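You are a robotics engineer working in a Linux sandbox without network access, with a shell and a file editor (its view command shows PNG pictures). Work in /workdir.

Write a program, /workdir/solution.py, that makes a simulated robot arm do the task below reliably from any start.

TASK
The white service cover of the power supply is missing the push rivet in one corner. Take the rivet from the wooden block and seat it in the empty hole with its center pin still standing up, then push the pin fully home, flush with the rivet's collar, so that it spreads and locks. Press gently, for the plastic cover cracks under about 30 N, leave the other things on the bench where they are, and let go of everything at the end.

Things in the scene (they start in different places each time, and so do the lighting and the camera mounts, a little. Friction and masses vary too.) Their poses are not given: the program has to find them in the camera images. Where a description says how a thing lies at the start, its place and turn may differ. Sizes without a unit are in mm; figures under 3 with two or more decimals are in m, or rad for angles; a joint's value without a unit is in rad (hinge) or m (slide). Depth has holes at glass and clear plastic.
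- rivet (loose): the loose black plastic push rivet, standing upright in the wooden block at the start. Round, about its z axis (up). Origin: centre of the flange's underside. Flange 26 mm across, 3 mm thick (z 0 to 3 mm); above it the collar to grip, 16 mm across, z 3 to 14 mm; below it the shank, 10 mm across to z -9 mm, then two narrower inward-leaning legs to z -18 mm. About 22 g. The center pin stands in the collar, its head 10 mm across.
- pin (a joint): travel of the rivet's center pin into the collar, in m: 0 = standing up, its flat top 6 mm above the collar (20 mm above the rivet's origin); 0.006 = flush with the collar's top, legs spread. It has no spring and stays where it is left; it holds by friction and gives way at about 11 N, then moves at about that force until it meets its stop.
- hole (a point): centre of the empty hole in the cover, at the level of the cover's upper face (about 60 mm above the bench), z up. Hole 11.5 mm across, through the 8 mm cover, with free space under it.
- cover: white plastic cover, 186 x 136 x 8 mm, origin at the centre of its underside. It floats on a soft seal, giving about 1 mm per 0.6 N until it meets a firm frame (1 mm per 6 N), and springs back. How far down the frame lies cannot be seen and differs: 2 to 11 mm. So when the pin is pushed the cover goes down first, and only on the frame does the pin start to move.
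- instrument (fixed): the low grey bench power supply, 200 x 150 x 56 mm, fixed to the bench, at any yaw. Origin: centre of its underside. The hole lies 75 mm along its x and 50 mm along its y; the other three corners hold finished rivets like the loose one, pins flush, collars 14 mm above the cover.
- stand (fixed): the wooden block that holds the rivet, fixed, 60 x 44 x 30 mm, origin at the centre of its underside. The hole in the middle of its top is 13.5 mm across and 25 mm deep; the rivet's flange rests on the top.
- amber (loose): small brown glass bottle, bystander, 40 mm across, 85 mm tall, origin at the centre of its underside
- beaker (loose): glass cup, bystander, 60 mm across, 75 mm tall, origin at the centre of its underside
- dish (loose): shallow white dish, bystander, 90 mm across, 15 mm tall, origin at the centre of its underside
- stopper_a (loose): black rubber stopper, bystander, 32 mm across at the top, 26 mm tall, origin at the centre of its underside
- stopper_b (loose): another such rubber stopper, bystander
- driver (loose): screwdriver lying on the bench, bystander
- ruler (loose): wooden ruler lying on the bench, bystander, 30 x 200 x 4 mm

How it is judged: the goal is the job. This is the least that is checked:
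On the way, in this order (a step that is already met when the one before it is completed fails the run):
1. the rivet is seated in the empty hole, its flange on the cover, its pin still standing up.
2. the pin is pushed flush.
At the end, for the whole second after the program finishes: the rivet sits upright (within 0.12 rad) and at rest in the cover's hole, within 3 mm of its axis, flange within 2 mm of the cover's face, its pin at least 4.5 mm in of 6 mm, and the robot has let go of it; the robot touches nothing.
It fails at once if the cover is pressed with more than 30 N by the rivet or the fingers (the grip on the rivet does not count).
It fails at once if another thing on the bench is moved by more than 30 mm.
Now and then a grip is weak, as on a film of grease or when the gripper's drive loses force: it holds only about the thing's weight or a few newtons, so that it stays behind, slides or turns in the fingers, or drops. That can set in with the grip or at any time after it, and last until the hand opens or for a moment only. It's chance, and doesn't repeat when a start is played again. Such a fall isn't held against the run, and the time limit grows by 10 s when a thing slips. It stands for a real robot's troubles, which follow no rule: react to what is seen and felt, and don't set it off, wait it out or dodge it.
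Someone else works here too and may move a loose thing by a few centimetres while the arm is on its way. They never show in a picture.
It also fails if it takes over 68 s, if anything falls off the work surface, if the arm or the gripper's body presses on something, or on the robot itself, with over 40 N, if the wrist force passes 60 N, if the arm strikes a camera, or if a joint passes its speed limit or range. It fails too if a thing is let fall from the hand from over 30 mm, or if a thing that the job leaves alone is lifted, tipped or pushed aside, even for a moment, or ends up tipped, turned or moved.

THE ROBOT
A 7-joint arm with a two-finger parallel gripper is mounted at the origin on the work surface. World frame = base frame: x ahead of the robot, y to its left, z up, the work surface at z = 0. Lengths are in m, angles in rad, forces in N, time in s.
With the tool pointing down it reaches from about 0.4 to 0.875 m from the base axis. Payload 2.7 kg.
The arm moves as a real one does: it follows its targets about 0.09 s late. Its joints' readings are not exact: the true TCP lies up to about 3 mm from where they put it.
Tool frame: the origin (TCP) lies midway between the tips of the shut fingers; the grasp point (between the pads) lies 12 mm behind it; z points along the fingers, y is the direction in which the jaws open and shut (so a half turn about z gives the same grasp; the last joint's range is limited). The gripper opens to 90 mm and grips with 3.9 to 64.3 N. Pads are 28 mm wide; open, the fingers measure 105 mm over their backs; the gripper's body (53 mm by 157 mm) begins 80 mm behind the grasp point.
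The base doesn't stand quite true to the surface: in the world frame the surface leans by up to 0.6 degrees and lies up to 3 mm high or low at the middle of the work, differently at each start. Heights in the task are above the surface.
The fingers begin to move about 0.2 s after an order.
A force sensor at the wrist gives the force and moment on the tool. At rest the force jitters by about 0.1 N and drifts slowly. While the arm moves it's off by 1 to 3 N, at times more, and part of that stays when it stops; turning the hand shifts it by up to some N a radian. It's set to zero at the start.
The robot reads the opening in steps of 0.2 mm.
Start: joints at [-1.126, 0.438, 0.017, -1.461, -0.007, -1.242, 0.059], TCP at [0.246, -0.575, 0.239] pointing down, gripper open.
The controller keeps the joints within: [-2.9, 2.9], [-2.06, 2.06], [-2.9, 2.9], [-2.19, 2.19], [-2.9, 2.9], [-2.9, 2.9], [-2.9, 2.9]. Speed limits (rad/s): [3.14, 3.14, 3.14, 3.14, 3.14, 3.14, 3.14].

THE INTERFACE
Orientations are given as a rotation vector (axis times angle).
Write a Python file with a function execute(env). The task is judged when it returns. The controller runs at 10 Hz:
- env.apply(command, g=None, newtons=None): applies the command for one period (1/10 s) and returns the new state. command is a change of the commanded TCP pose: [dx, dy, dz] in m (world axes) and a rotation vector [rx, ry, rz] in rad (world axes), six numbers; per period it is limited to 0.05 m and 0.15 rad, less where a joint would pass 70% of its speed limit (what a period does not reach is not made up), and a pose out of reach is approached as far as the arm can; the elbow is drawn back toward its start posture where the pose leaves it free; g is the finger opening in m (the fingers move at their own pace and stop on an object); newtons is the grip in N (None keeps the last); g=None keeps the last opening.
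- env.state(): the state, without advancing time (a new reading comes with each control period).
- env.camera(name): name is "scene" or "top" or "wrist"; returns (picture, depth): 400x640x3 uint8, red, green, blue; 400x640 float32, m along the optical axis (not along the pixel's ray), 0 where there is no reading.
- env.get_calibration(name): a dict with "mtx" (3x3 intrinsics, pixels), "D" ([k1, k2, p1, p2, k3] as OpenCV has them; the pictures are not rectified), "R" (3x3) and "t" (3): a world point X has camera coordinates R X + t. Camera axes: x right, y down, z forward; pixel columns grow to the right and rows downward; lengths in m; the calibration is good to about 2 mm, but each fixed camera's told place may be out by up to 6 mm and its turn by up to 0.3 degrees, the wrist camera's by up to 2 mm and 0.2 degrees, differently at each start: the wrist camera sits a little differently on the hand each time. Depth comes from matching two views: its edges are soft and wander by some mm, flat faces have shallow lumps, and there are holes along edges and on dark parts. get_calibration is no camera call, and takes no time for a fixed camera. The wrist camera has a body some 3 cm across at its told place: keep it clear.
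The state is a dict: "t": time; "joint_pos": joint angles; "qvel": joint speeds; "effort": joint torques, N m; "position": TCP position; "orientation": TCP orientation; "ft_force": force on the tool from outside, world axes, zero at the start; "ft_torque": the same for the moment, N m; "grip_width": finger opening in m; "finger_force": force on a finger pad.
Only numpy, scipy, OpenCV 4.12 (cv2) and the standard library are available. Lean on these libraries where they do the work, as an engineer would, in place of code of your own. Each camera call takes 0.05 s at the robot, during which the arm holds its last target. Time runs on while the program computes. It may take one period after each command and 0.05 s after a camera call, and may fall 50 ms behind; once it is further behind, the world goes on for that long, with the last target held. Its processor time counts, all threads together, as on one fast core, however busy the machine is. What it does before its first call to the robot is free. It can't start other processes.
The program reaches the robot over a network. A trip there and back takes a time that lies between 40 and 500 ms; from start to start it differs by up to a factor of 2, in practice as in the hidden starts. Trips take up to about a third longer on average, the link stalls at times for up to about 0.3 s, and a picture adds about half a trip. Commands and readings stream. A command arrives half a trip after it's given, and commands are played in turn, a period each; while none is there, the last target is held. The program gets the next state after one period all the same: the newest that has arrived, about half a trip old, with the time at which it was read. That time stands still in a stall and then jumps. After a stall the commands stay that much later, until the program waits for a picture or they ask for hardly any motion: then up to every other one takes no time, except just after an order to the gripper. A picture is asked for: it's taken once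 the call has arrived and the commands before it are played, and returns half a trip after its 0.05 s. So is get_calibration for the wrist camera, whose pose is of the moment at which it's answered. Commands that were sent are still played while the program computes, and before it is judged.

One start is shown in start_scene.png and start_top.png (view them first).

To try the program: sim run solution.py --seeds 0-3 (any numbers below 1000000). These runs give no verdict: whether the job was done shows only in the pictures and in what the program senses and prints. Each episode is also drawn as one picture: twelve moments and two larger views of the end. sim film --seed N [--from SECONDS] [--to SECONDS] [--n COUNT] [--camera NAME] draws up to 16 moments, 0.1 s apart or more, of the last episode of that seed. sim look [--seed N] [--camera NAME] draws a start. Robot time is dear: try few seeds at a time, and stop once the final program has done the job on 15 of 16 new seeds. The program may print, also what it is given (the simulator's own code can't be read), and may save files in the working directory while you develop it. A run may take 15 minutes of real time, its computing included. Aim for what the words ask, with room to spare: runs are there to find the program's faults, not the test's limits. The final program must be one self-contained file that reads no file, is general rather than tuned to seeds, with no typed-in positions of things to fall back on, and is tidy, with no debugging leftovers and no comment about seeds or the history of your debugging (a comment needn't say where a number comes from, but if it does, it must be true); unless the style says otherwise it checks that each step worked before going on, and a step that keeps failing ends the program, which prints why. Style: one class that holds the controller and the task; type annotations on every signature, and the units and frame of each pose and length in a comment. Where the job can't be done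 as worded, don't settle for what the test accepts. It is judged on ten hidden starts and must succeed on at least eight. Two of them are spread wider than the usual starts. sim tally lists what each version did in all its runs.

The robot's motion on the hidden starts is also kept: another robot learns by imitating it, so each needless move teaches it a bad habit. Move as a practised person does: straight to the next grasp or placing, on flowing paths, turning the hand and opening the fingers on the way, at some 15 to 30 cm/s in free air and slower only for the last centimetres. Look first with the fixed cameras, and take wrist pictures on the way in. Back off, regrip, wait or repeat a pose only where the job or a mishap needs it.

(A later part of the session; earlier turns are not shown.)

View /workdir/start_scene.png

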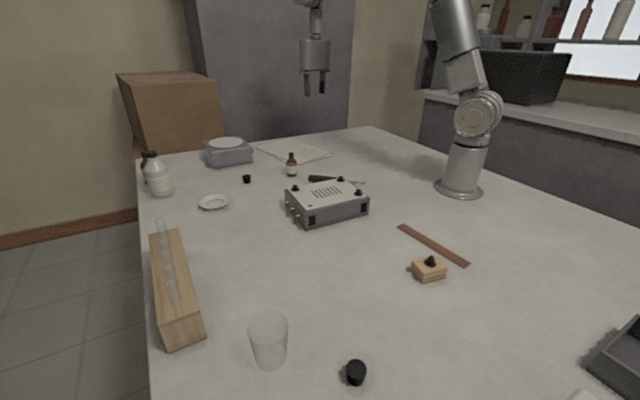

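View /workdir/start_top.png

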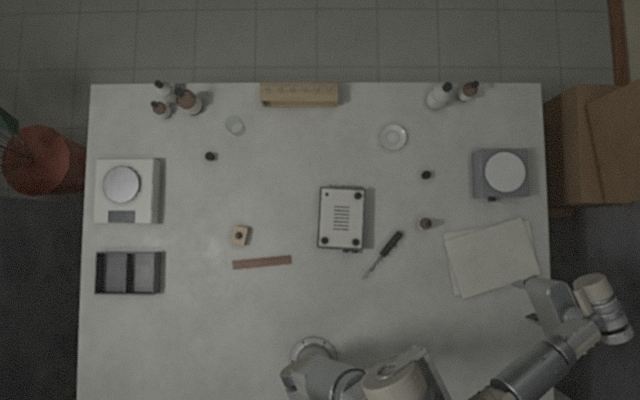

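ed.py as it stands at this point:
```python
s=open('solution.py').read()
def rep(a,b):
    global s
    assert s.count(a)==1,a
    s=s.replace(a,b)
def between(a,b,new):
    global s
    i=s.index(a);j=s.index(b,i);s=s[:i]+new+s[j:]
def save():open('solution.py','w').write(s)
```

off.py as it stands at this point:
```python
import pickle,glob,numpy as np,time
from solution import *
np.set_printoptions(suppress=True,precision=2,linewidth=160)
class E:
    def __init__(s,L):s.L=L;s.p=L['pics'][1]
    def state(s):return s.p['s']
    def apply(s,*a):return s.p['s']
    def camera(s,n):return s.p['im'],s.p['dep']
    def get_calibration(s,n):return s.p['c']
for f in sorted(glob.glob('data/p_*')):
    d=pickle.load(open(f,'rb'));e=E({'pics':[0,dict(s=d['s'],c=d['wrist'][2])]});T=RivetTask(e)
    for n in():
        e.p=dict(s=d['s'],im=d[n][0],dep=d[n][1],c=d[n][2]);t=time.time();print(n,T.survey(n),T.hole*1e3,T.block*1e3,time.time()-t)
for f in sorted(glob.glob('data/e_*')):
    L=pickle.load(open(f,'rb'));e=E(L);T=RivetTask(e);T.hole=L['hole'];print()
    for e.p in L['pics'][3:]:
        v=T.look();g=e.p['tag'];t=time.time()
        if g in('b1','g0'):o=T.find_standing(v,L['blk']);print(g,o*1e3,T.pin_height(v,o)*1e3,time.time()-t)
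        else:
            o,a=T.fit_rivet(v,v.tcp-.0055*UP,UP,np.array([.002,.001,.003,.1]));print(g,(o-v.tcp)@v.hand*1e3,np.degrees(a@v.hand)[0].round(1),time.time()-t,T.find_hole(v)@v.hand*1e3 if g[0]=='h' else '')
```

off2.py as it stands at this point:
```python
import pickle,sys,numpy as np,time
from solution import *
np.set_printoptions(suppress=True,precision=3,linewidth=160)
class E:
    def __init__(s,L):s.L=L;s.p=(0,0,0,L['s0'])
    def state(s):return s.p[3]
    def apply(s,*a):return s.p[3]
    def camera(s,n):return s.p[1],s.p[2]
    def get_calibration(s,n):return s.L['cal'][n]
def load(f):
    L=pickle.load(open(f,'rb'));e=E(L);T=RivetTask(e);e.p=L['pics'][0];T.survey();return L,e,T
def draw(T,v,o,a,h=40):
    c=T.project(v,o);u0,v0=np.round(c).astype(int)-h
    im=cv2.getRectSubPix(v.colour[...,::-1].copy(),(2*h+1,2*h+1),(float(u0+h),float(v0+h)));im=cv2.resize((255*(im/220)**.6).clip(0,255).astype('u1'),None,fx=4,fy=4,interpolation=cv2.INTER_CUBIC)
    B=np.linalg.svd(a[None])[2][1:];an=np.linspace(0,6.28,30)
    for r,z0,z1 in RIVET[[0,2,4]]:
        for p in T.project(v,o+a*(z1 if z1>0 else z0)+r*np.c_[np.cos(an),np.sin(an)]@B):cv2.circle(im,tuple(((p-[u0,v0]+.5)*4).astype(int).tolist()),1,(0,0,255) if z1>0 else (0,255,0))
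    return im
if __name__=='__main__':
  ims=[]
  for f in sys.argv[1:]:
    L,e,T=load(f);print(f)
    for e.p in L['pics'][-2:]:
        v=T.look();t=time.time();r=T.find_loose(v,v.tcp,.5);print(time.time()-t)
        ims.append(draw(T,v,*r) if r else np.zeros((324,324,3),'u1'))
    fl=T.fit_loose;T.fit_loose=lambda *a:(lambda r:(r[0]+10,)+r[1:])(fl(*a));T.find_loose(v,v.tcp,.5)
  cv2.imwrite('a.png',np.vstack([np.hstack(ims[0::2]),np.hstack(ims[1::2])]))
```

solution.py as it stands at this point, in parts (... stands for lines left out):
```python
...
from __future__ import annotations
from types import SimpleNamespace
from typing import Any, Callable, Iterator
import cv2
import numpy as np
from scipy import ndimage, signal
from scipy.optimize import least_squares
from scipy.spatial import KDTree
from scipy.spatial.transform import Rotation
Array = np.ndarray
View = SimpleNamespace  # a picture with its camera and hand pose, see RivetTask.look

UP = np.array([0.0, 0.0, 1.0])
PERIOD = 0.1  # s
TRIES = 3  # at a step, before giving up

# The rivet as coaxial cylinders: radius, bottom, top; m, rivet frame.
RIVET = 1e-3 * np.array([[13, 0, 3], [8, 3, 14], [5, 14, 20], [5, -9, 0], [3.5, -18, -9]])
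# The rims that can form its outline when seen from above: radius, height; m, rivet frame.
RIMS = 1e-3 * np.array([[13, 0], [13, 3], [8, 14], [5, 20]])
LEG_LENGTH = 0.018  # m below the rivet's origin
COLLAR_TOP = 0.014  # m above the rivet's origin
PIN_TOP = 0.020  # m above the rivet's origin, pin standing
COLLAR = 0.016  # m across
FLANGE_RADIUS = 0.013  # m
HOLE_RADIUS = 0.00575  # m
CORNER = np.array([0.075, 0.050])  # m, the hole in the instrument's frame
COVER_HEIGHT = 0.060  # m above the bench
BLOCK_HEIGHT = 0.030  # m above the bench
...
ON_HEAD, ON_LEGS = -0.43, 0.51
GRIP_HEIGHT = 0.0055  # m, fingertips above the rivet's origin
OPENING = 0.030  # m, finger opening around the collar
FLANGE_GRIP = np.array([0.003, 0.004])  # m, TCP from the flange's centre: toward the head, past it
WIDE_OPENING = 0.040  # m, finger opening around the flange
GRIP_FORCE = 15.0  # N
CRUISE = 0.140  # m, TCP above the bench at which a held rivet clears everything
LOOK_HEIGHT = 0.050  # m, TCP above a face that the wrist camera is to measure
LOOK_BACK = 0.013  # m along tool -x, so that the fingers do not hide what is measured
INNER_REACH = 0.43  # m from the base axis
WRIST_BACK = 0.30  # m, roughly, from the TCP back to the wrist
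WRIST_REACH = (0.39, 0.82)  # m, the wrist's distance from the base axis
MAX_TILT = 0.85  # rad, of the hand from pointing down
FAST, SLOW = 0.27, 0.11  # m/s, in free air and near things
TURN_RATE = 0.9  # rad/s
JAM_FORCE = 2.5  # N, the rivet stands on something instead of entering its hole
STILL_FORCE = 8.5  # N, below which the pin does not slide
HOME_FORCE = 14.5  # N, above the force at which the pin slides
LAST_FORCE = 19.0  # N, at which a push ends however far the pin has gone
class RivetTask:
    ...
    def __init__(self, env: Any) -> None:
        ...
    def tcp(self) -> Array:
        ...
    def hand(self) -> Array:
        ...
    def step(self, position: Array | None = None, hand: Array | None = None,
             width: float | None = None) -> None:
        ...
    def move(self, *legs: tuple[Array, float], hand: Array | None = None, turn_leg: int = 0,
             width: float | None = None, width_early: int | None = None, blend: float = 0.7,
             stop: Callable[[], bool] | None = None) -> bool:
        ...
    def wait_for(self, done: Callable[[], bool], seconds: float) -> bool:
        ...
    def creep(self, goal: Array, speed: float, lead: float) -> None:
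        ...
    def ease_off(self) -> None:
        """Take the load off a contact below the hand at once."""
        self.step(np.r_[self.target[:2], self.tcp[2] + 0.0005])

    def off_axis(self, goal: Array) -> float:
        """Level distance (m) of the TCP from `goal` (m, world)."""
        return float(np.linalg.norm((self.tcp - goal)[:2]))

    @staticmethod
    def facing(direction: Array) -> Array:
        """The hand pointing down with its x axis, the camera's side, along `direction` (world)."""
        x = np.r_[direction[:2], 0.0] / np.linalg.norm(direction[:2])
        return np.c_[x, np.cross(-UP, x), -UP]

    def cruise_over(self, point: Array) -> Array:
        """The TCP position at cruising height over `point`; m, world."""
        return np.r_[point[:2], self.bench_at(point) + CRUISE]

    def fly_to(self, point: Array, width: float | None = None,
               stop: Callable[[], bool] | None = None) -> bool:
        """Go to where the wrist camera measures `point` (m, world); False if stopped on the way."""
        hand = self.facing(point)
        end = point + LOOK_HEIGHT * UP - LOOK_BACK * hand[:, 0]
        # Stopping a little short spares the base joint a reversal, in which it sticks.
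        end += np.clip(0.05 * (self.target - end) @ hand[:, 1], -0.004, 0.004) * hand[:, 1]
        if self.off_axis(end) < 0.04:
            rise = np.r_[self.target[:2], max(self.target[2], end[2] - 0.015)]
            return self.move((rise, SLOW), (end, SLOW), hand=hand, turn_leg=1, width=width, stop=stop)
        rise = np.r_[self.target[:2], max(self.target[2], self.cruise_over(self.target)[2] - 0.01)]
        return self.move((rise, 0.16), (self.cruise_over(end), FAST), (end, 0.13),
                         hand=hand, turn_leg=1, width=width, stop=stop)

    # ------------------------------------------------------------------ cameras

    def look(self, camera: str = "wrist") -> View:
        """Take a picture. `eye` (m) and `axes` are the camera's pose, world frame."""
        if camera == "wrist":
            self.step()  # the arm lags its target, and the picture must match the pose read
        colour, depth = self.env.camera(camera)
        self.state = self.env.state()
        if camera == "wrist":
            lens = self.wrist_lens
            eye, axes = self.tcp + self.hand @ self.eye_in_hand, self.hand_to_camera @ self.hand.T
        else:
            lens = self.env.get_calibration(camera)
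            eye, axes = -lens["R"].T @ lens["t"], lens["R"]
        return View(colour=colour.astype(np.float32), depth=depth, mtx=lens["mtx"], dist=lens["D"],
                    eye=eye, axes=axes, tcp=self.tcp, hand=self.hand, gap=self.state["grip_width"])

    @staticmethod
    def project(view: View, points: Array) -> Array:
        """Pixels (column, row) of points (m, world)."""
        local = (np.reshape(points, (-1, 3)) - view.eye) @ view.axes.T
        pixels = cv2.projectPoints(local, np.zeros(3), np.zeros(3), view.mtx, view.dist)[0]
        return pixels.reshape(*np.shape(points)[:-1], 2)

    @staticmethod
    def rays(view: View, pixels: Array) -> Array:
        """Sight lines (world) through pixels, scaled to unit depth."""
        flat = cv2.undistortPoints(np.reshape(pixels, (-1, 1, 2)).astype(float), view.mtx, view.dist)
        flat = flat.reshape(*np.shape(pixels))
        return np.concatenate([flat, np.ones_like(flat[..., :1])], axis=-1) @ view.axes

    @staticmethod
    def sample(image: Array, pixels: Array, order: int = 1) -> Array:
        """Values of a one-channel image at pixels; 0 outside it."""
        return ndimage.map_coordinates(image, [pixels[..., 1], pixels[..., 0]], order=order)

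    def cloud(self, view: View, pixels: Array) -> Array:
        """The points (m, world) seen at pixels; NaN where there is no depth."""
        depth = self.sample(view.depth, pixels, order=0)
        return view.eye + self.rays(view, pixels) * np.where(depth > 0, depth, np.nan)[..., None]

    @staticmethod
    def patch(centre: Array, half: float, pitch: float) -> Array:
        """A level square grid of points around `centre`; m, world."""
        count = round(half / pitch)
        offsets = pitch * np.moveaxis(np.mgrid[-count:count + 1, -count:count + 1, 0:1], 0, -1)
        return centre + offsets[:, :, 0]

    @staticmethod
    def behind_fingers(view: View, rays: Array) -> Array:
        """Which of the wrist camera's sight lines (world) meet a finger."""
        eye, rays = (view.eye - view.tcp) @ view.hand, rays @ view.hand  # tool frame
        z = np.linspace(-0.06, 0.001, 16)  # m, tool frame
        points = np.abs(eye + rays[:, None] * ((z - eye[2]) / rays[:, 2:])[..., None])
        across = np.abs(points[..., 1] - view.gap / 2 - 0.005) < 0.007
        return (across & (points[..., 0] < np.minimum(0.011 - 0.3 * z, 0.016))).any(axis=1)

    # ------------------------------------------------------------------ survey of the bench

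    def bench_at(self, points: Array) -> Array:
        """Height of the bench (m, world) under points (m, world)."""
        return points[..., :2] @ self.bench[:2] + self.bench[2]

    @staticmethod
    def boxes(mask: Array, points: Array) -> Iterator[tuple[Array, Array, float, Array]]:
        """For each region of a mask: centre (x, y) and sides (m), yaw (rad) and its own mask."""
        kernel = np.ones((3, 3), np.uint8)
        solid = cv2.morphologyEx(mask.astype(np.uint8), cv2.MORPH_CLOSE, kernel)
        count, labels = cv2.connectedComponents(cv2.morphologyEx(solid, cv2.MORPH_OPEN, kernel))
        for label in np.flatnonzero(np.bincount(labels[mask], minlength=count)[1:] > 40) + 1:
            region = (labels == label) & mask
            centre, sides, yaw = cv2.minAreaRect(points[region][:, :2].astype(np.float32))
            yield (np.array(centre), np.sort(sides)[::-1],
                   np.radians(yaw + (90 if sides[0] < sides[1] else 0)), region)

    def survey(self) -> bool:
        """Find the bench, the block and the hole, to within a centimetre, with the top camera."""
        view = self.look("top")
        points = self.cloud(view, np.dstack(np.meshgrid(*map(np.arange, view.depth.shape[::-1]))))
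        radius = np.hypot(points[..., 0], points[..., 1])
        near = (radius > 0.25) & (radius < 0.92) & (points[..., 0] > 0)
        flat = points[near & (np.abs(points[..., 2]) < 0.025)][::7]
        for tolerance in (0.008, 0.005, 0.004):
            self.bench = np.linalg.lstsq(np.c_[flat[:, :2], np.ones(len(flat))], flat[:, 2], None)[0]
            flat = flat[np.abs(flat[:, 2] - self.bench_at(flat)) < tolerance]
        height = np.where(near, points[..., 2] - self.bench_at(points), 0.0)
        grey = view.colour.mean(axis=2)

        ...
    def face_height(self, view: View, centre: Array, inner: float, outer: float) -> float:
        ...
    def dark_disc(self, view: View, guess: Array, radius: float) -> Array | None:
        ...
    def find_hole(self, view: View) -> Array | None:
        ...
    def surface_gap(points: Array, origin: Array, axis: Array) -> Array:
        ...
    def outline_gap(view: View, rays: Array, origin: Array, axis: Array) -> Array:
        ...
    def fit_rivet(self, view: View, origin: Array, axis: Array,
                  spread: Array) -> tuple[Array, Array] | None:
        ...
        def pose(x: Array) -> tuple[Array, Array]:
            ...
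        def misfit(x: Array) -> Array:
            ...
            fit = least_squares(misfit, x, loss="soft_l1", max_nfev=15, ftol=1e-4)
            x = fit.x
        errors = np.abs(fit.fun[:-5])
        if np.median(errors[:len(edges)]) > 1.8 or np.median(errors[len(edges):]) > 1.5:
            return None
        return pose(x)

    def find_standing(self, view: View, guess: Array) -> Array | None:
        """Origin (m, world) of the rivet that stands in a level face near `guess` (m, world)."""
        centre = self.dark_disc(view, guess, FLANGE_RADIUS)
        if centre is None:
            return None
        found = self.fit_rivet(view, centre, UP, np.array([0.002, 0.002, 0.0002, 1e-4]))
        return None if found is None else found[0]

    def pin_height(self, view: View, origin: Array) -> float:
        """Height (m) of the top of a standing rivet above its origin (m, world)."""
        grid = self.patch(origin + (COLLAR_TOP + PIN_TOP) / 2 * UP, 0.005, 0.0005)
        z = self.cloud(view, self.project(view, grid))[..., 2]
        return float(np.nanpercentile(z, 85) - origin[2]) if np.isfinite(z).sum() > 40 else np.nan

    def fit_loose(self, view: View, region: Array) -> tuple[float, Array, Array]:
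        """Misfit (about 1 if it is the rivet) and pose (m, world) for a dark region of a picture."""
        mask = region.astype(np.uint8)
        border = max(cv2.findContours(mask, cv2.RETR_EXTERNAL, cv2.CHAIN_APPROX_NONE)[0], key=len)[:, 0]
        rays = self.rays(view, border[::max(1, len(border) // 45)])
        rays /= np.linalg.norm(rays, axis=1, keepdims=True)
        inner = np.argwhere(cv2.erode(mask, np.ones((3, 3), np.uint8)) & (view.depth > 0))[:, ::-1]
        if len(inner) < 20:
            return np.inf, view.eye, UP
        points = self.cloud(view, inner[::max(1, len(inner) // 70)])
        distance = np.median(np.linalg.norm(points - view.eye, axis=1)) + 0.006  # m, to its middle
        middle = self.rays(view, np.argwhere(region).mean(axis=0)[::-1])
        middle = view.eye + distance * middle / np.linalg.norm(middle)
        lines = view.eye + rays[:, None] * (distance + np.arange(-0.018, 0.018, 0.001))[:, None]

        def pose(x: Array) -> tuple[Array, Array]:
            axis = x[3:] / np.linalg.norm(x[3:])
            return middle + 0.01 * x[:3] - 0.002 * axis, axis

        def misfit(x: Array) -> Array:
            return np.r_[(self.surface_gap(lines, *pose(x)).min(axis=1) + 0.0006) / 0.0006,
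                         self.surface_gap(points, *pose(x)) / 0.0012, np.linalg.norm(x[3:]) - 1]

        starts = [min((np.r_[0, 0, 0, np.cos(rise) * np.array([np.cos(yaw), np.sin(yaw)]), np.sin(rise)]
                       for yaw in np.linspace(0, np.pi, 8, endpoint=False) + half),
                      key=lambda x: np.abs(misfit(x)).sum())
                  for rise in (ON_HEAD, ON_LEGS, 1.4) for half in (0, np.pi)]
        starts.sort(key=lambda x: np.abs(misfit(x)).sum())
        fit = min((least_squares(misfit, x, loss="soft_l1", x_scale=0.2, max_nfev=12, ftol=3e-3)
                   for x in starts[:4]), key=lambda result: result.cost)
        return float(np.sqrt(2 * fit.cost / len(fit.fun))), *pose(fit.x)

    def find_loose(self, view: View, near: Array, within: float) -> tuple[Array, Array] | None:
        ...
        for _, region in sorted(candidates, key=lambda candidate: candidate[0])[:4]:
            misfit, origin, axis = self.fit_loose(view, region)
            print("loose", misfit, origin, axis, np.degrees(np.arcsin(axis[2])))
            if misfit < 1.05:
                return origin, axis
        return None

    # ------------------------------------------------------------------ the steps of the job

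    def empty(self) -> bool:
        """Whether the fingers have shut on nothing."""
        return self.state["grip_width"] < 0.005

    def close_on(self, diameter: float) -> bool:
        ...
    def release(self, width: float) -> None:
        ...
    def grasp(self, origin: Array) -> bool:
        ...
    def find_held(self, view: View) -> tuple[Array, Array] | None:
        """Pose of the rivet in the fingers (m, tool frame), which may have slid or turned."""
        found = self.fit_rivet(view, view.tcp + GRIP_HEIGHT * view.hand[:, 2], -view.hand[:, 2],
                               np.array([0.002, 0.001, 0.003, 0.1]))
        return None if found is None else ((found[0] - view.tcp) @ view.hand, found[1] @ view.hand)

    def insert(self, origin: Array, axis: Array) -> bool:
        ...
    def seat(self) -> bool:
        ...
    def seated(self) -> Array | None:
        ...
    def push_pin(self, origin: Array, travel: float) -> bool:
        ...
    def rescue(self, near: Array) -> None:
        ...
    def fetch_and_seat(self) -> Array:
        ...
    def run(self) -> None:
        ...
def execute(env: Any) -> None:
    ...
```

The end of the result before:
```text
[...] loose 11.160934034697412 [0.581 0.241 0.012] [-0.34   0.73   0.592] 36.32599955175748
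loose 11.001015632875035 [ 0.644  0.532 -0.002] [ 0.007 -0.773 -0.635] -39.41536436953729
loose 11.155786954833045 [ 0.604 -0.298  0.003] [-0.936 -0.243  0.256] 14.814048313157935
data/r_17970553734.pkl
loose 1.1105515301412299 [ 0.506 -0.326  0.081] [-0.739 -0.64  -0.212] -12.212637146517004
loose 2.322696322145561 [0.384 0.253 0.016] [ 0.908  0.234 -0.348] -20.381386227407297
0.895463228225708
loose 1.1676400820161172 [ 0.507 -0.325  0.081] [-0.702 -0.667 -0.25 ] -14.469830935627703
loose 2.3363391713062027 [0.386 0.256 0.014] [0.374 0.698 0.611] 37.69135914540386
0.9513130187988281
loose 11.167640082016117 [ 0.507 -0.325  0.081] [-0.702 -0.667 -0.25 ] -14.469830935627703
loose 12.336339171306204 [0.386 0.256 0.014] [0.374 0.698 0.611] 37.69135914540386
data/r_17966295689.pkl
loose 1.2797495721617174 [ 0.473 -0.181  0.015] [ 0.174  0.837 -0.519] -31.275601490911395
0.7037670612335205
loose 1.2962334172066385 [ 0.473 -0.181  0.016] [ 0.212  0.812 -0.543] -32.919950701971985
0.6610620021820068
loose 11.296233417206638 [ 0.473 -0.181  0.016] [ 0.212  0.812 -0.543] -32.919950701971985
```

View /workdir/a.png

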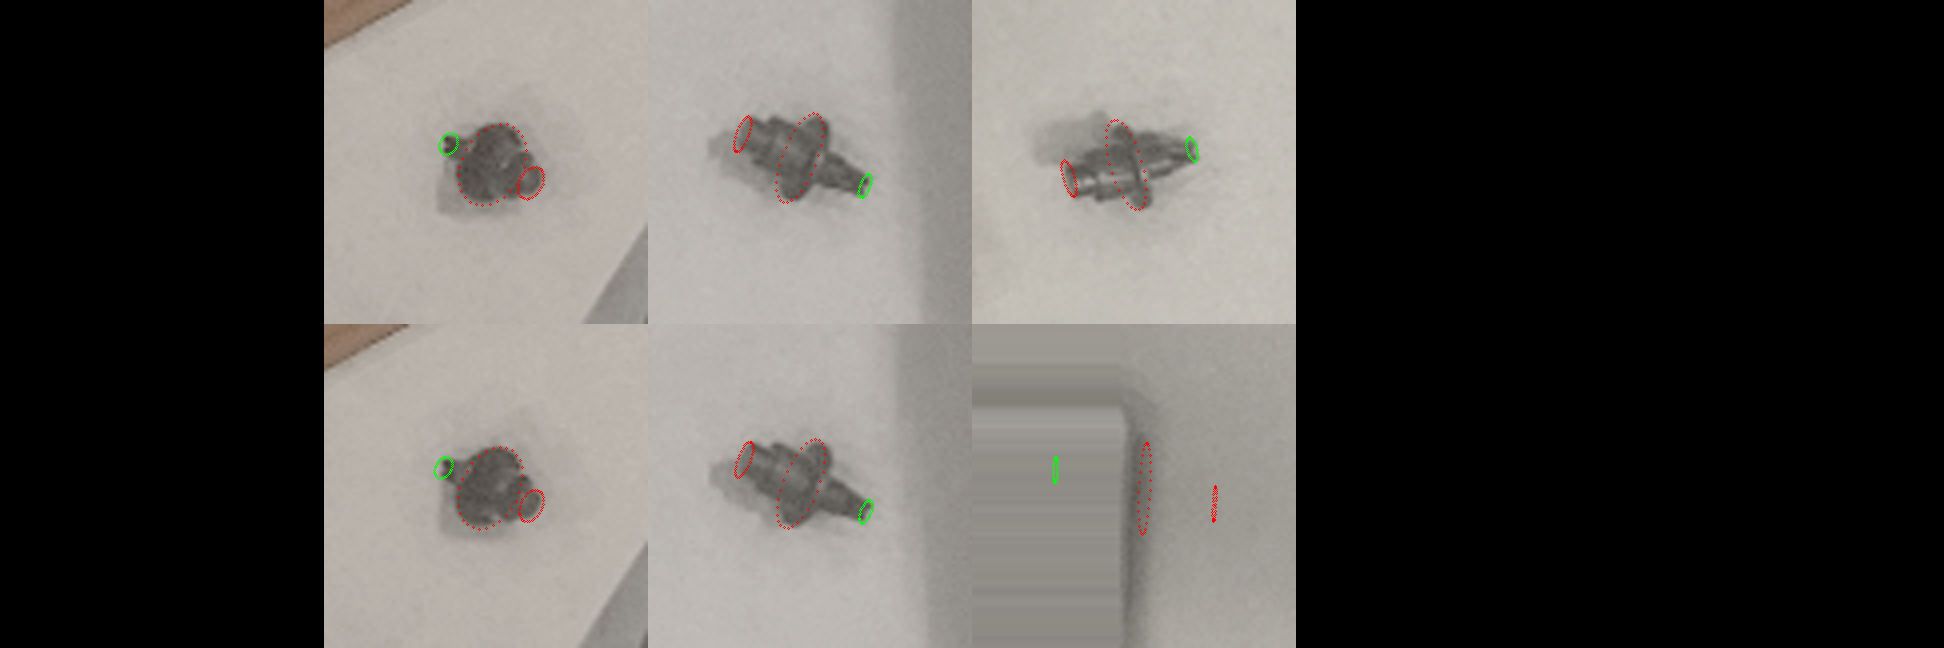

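```bash
cd /workdir; cat > edit4.py <<'E'
from ed import *
between("# The rims that can","LEG_LENGTH =","")
between("    @staticmethod\n    def outline_gap","    def find_standing",'''    @staticmethod
    def outline_gap(view: View, rays: Array, origin: Array, axis: Array) -> Array:
        """Signed distance (m) of sight lines from the outline of a rivet; all in the world frame.

        Seen along a line, each cylinder is an ellipse swept along its foreshortened axis.
        """
        rays = rays / np.linalg.norm(rays, axis=-1, keepdims=True)
        offset = view.eye - origin - (rays @ (view.eye - origin))[..., None] * rays
        cos = np.clip(np.abs(rays @ axis), 0.08, 0.99999)[..., None]
        sin = np.sqrt(1 - cos ** 2)
        along = (offset @ axis)[..., None] / sin
        across = np.sqrt(np.maximum((offset ** 2).sum(axis=-1, keepdims=True) - along ** 2, 1e-12))
        beyond = np.maximum(np.maximum(RIVET[:, 1] * sin - along, along - RIVET[:, 2] * sin), 0) / cos
        radius = np.hypot(beyond, across)
        return ((radius - RIVET[:, 0]) * radius / np.hypot(beyond / cos, across)).min(axis=-1)

    def fit_rivet(self, view: View, origin: Array, axis: Array,
                  spread: Array) -> tuple[Array, Array, float] | None:
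        """Refine a rivet's pose (m, world) from its outline and depth; None if it is not there.

        `spread` is how far off the guess may be along (m) and about (rad) the tool's axes.
        The third result is the misfit that remains, below 1 for a good match.
        """
        shade = np.sqrt(cv2.GaussianBlur(view.colour[..., 0], (0, 0), 0.6))
        angles = np.linspace(0, 2 * np.pi, 120, endpoint=False)
        spokes = np.c_[np.cos(angles), np.sin(angles)]
        scale = view.mtx[0, 0] / (view.axes[2] @ (origin - view.eye))  # pixels per m

        def pose(x: Array) -> tuple[Array, Array]:
            shift, turn = (x[:6] * spread).reshape(2, 3) @ view.hand.T
            return origin + shift, Rotation.from_rotvec(turn).apply(axis)

        def misfit(x: Array) -> Array:
            inset = 0.0004 + 0.0001 * x[6]  # m, by which the edges found lie inside the outline
            guess = pose(x)
            return np.r_[(self.outline_gap(view, edges, *guess) + inset) / 0.0003,
                         self.surface_gap(points, *guess) / 0.001, x]

        x = np.zeros(7)
        for reach in (0.0045, 0.003, 0.0015):  # m, how far from the expected outline edges are sought
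            centre = self.project(view, pose(x)[0] + 0.0015 * pose(x)[1])
            pixels = centre + spokes[:, None] * np.arange(0.003 * scale, 0.026 * scale, 0.33)[:, None]
            rays = self.rays(view, pixels)
            rise = ndimage.gaussian_filter1d(self.sample(shade, pixels), 1.5, order=1)
            rise[np.abs(self.outline_gap(view, rays, *pose(x))) > reach] = -1.0
            edges, strength = rays[np.arange(len(rays)), rise.argmax(axis=1)], rise.max(axis=1)
            clear = ~self.behind_fingers(view, edges)
            edges = edges[clear & (strength > 0.5 * np.median(strength[clear]))]

            pixels = np.round(centre + scale * 0.0013 * np.mgrid[-16:17, -16:17].reshape(2, -1).T)
            rays, points = self.rays(view, pixels), self.cloud(view, pixels)
            points = points[~self.behind_fingers(view, rays)
                            & (self.outline_gap(view, rays, *pose(x)) < -0.002)
                            & (self.surface_gap(points, *pose(x)) < 0.012)]
            if len(edges) < 12 or len(points) < 20:
                return None
            if not x.any():  # a slide or a turn in the fingers would leave the solver in a side valley
                x = min((np.r_[0, 0, slide, 0, turn, 0, 0] for slide in np.linspace(-1, 4, 11)
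                         for turn in (-3, 0, 3)), key=lambda trial: np.log1p(misfit(trial) ** 2).sum())
            fit = least_squares(misfit, x, loss="soft_l1", max_nfev=12, ftol=1e-3)
            x = fit.x
        errors = np.minimum(np.abs(fit.fun[:-len(x)]), 4.0)
        remaining = (errors[:len(edges)].mean() + errors[len(edges):].mean()) / 2
        return (*pose(x), remaining) if remaining < 1.3 else None

''')
rep("np.array([0.002, 0.002, 0.0002, 1e-4])","np.array([0.002, 0.002, 0.0002, 0, 0, 0])")
rep("np.array([0.002, 0.001, 0.003, 0.1])","np.array([0.002, 0.001, 0.003, 0, 0.1, 0])")
between("    def fit_loose","    # ------------------------------------------------------------------ the steps",'''    def fit_loose(self, view: View, middle: Array) -> tuple[Array, Array, float] | None:
        """Pose (m, world) and misfit of a rivet that lies in any way at about `middle` (m, world)."""
        scale = view.mtx[0, 0] / (view.axes[2] @ (middle - view.eye))  # pixels per m
        half, slack = round(0.027 * scale), round(0.007 * scale)
        centre = self.project(view, middle)
        pixels = centre + np.dstack(np.meshgrid(*[np.arange(-half - slack, half + slack + 1)] * 2))
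        shade = np.log(self.sample(view.colour[..., 0], pixels) + 10)
        rays = self.rays(view, pixels[slack:-slack, slack:-slack])
        fits = []
        for rise in (ON_HEAD, ON_LEGS, 1.4):
            matches = []
            for yaw in np.linspace(0, 2 * np.pi, 24 if rise < 1 else 4, endpoint=False):
                axis = np.r_[np.cos(rise) * np.cos(yaw), np.cos(rise) * np.sin(yaw), np.sin(rise)]
                gap = self.outline_gap(view, rays, middle - 0.002 * axis, axis)
                inside, around = gap < -0.0004, np.abs(gap - 0.0012) < 0.0012
                kernel = (around / around.sum() - inside / inside.sum()).astype(np.float32)
                _, contrast, _, at = cv2.minMaxLoc(cv2.matchTemplate(shade, kernel, cv2.TM_CCORR))
                shift = np.r_[(np.array(at) - slack) / scale, 0.0] @ view.axes
                matches.append((contrast, middle + shift - 0.002 * axis, axis))
            _, origin, axis = max(matches, key=lambda match: match[0])
            fits.append(self.fit_rivet(view, origin, axis, np.repeat([0.002, 0.1], 3)))
        print([None if f is None else (round(f[2], 2), f[1]) for f in fits], middle)
        return min((fit for fit in fits if fit is not None), key=lambda fit: fit[2], default=None)

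    def scene_points(self, view: View) -> Array:
        """The point (m, world) at every second pixel of a wrist picture; NaN for the hand itself."""
        points = self.cloud(view, np.dstack(np.meshgrid(*(np.arange(0, n, 2) for n in view.depth.shape[::-1]))))
        own = ndimage.binary_dilation((points - view.tcp) @ view.hand[:, 2] < 0.008, iterations=2)
        return np.where(own[..., None], np.nan, points)

    def find_loose(self, view: View, near: Array, within: float) -> tuple[Array, Array] | None:
        """Pose (m, world) of the rivet, however it lies, `within` (m) of `near` (m, world)."""
        points = self.scene_points(view)
        seen = np.isfinite(points[..., 2])
        z = points[..., 2][tuple(ndimage.distance_transform_edt(~seen, return_indices=True)[1])]
        z = ndimage.median_filter(z, 3)
        cell = 2 * np.linalg.norm(near - view.eye) / view.mtx[0, 0]  # m
        bump = z - ndimage.grey_opening(z, round(0.034 / cell))
        grey = view.colour[::2, ::2, 0].astype(np.uint8)
        labels, _ = ndimage.label((bump > 0.005) & (grey < 0.8 * cv2.medianBlur(grey, 41)))
        candidates = []
        for label in np.flatnonzero(np.bincount(labels[seen])[1:] * cell ** 2 > 1e-4) + 1:
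            blob = points[(labels == label) & seen]
            middle = np.median(blob, axis=0)
            size = np.percentile(np.linalg.norm(blob - middle, axis=1), 90)
            if (0.006 < size < 0.022 and middle[2] < self.hole[2] + 0.035
                    and np.linalg.norm((middle - near)[:2]) < within
                    and np.linalg.norm((self.finished - middle)[:, :2], axis=1).min() > 0.018):
                candidates.append(middle + 0.005 * (middle - view.eye) / np.linalg.norm(middle - view.eye))
        for middle in sorted(candidates, key=lambda point: np.linalg.norm(point - near))[:5]:
            fit = self.fit_loose(view, middle)
            if fit is not None and fit[2] < 1.05:
                return fit[:2]
        return None

''')
save()
E
python3 edit4.py; sed -i 's/o,a=T.fit_rivet(v,v.tcp-.0055\*UP,UP,np.array(\[.002,.001,.003,.1\]));print(g,/o,a,m=T.fit_rivet(v,v.tcp-.0055*UP,UP,np.array([.002,.001,.003,0,.1,0]));print(g,round(m,2),/' off.py;  OMP_NUM_THREADS=1 python3 off.py
sed -i 's/fl=T.fit_loose.*/T.fit_loose=(lambda fl:lambda *a:fl(*a) and None)(T.fit_loose);print("all");T.find_loose(v,v.tcp-[0,0,.18],.5)/; s/r=T.find_loose(v,v.tcp,.5)/r=T.find_loose(v,v.tcp-[0,0,.18],.5)/' off2.py
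OMP_NUM_THREADS=1 python3 off2.py data/r_{17936417908,17942417851,17939753723,17940604402,17970553734,17966295689}.pkl
```

View /workdir/a.png

```text

b1 [ 513.58 -329.12   29.69] 20.225812300923565 0.11894607543945312
g0 [ 513.49 -329.24   29.8 ] 20.208151003506213 0.10743927955627441
g1 0.49 [-0.04  0.96  6.77] -1.4 0.09331226348876953 
l 0.4 [-0.11  1.    6.48] -0.7 0.10337185859680176 
h0 0.43 [-0.06  0.98  6.64] -1.5 0.08804798126220703 [ 318.01 -426.99  -60.45]
h1 0.39 [-0.01  0.99  6.34] -0.9 0.09029388427734375 [ 322.98 -424.32  -60.52]

b1 [ 515.89 -393.1    29.69] 20.20433411861545 0.10298895835876465
g0 [ 516.08 -392.8    29.5 ] 20.390418223507144 0.10222649574279785
g1 0.46 [ 0.35 -0.7   6.86] -0.1 0.09804534912109375 
l 0.42 [ 0.36 -0.65  6.91] -0.4 0.0935666561126709 
h0 0.45 [ 0.45 -0.64  6.98] -1.2 0.10255694389343262 [ 202.52 -445.77  -59.41]
h1 0.45 [ 0.5  -0.67  6.83] -0.8 0.12893271446228027 [ 207.33 -443.18  -59.31]

b1 [531.12 294.6   27.69] 20.270835281031783 0.12870526313781738
g0 [531.19 294.42  28.07] 20.267850804425922 0.12798237800598145
g1 0.43 [-0.78  0.37  6.45] -1.2 0.12761878967285156 
l 0.41 [-0.9   0.42  6.44] -1.2 0.13853716850280762 
h0 0.42 [-1.01  0.46  6.76] -0.9 0.10724258422851562 [ 228.15 -600.84  -56.51]
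h1 0.41 [-0.89  0.31  6.47] -1.0 0.1029500961303711 [ 225.87 -600.79  -58.14]

b1 [ 515.61 -342.88   26.22] 20.318036821478167 0.09805750846862793
g0 [ 515.69 -343.04   26.25] 20.20239779134438 0.10190725326538086
g1 0.45 [0.1  0.97 7.22] -1.2 0.0895380973815918 
l 0.46 [ 0.07  0.85 10.27] -1.1 0.09906172752380371 
h0 0.5 [ 0.14  0.74 10.31] -1.3 0.09847736358642578 [ 347.27 -450.48  -57.55]
h1 0.42 [ 0.21  0.96 10.15] -1.4 0.08892965316772461 [ 353.37 -445.84  -57.39]
data/r_17936417908.pkl
[None, None, None] [0.462 0.179 0.036]
[None, (np.float64(0.97), array([-0.724, -0.431,  0.539])), None] [0.439 0.277 0.013]
0.9364120960235596
[None, (np.float64(1.03), array([-0.732, -0.426,  0.532])), None] [0.438 0.277 0.013]
0.5432584285736084
all
[None, (np.float64(1.03), array([-0.732, -0.426,  0.532])), None] [0.438 0.277 0.013]
[None, None, None] [0.372 0.333 0.013]
[None, None, None] [0.394 0.35  0.017]
[None, None, None] [ 0.553 -0.279  0.072]
data/r_17942417851.pkl
[(np.float64(1.29), array([-0.077,  0.815, -0.575])), (np.float64(0.83), array([ 0.01 , -0.847,  0.532])), None] [0.281 0.169 0.01 ]
0.5253074169158936
[None, None, None] [0.4   0.113 0.027]
[(np.float64(1.26), array([-0.086,  0.815, -0.573])), (np.float64(0.83), array([ 0.028, -0.842,  0.538])), None] [0.281 0.169 0.009]
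0.9969832897186279
all
[None, None, None] [0.4   0.113 0.027]
[(np.float64(1.26), array([-0.086,  0.815, -0.573])), (np.float64(0.83), array([ 0.028, -0.842,  0.538])), None] [0.281 0.169 0.009]
[None, None, None] [0.492 0.174 0.047]
[None, None, None] [ 0.508 -0.065  0.05 ]
[None, None, None] [0.385 0.399 0.015]
data/r_17939753723.pkl
[None, None, None] [0.566 0.139 0.049]
[(np.float64(1.18), array([ 0.171,  0.98 , -0.105])), (np.float64(0.87), array([0.221, 0.813, 0.539])), None] [0.607 0.238 0.013]
1.0034840106964111
[(np.float64(1.24), array([ 0.178,  0.973, -0.146])), (np.float64(0.97), array([0.222, 0.799, 0.559])), None] [0.607 0.238 0.013]
0.6081063747406006
all
[(np.float64(1.24), array([ 0.178,  0.973, -0.146])), (np.float64(0.97), array([0.222, 0.799, 0.559])), None] [0.607 0.238 0.013]
[None, None, None] [0.609 0.017 0.049]
[None, None, None] [0.606 0.372 0.021]
[(np.float64(0.81), array([-0.343,  0.826, -0.448])), (np.float64(0.68), array([ 0.394, -0.324,  0.86 ])), (np.float64(0.83), array([ 0.036, -0.827,  0.562]))] [0.649 0.427 0.021]
[None, None, None] [ 0.483 -0.238  0.019]
data/r_17940604402.pkl
[None, None, None] [0.526 0.099 0.028]
[None, (np.float64(1.16), array([-0.365,  0.748,  0.555])), None] [0.578 0.244 0.013]
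[None, None, None] [ 0.692 -0.018  0.052]
[(np.float64(0.77), array([-0.4  ,  0.749, -0.528])), (np.float64(0.76), array([ 0.339, -0.8  ,  0.495])), (np.float64(0.82), array([ 0.209, -0.693,  0.69 ]))] [0.616 0.352 0.021]
2.458004951477051
[None, None, None] [0.526 0.099 0.028]
[None, (np.float64(1.1), array([-0.375,  0.747,  0.549])), None] [0.579 0.244 0.014]
[None, None, (np.float64(1.26), array([0.031, 0.56 , 0.828]))] [0.54  0.327 0.021]
[None, None, None] [ 0.693 -0.018  0.053]
[(np.float64(0.76), array([-0.43 ,  0.698, -0.573])), None, (np.float64(0.82), array([ 0.126, -0.712,  0.691]))] [0.616 0.351 0.02 ]
2.5598812103271484
all
[None, None, None] [0.526 0.099 0.028]
[None, (np.float64(1.1), array([-0.375,  0.747,  0.549])), None] [0.579 0.244 0.014]
[None, None, (np.float64(1.26), array([0.031, 0.56 , 0.828]))] [0.54  0.327 0.021]
[None, None, None] [ 0.693 -0.018  0.053]
[(np.float64(0.76), array([-0.43 ,  0.698, -0.573])), None, (np.float64(0.82), array([ 0.126, -0.712,  0.691]))] [0.616 0.351 0.02 ]
data/r_17970553734.pkl
[None, None, None] [0.45  0.022 0.052]
[None, (np.float64(1.03), array([0.586, 0.655, 0.477])), (np.float64(0.97), array([0.556, 0.606, 0.568]))] [0.53  0.101 0.016]
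1.152141809463501
[None, None, None] [ 0.473 -0.21   0.052]
[None, None, None] [0.452 0.022 0.052]
[None, (np.float64(1.02), array([0.59 , 0.692, 0.415])), (np.float64(1.26), array([0.522, 0.605, 0.602]))] [0.531 0.102 0.016]
1.801360845565796
all
[None, None, None] [ 0.473 -0.21   0.052]
[None, None, None] [0.452 0.022 0.052]
[None, (np.float64(1.02), array([0.59 , 0.692, 0.415])), (np.float64(1.26), array([0.522, 0.605, 0.602]))] [0.531 0.102 0.016]
[(np.float64(0.86), array([-0.166, -0.836, -0.522])), (np.float64(1.19), array([-0.324,  0.856,  0.403])), (np.float64(1.11), array([-0.228,  0.267,  0.936]))] [ 0.501 -0.325  0.08 ]
data/r_17966295689.pkl
[(np.float64(1.13), array([ 0.095,  0.915, -0.391])), None, None] [ 0.472 -0.179  0.014]
[None, None, None] [0.401 0.091 0.053]
[None, None, None] [ 0.455 -0.293  0.026]
1.8195972442626953
[None, None, None] [ 0.529 -0.     0.053]
[(np.float64(1.17), array([ 0.085,  0.915, -0.395])), None, None] [ 0.471 -0.179  0.013]
[None, None, None] [0.402 0.09  0.053]
[None, None, None] [ 0.448 -0.268  0.024]
[None, None, None] [ 0.457 -0.292  0.026]
2.781097173690796
all
[None, None, None] [ 0.529 -0.     0.053]
[(np.float64(1.17), array([ 0.085,  0.915, -0.395])), None, None] [ 0.471 -0.179  0.013]
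[None, None, None] [0.402 0.09  0.053]
[None, None, None] [ 0.448 -0.268  0.024]
[None, None, None] [ 0.457 -0.292  0.026]
```

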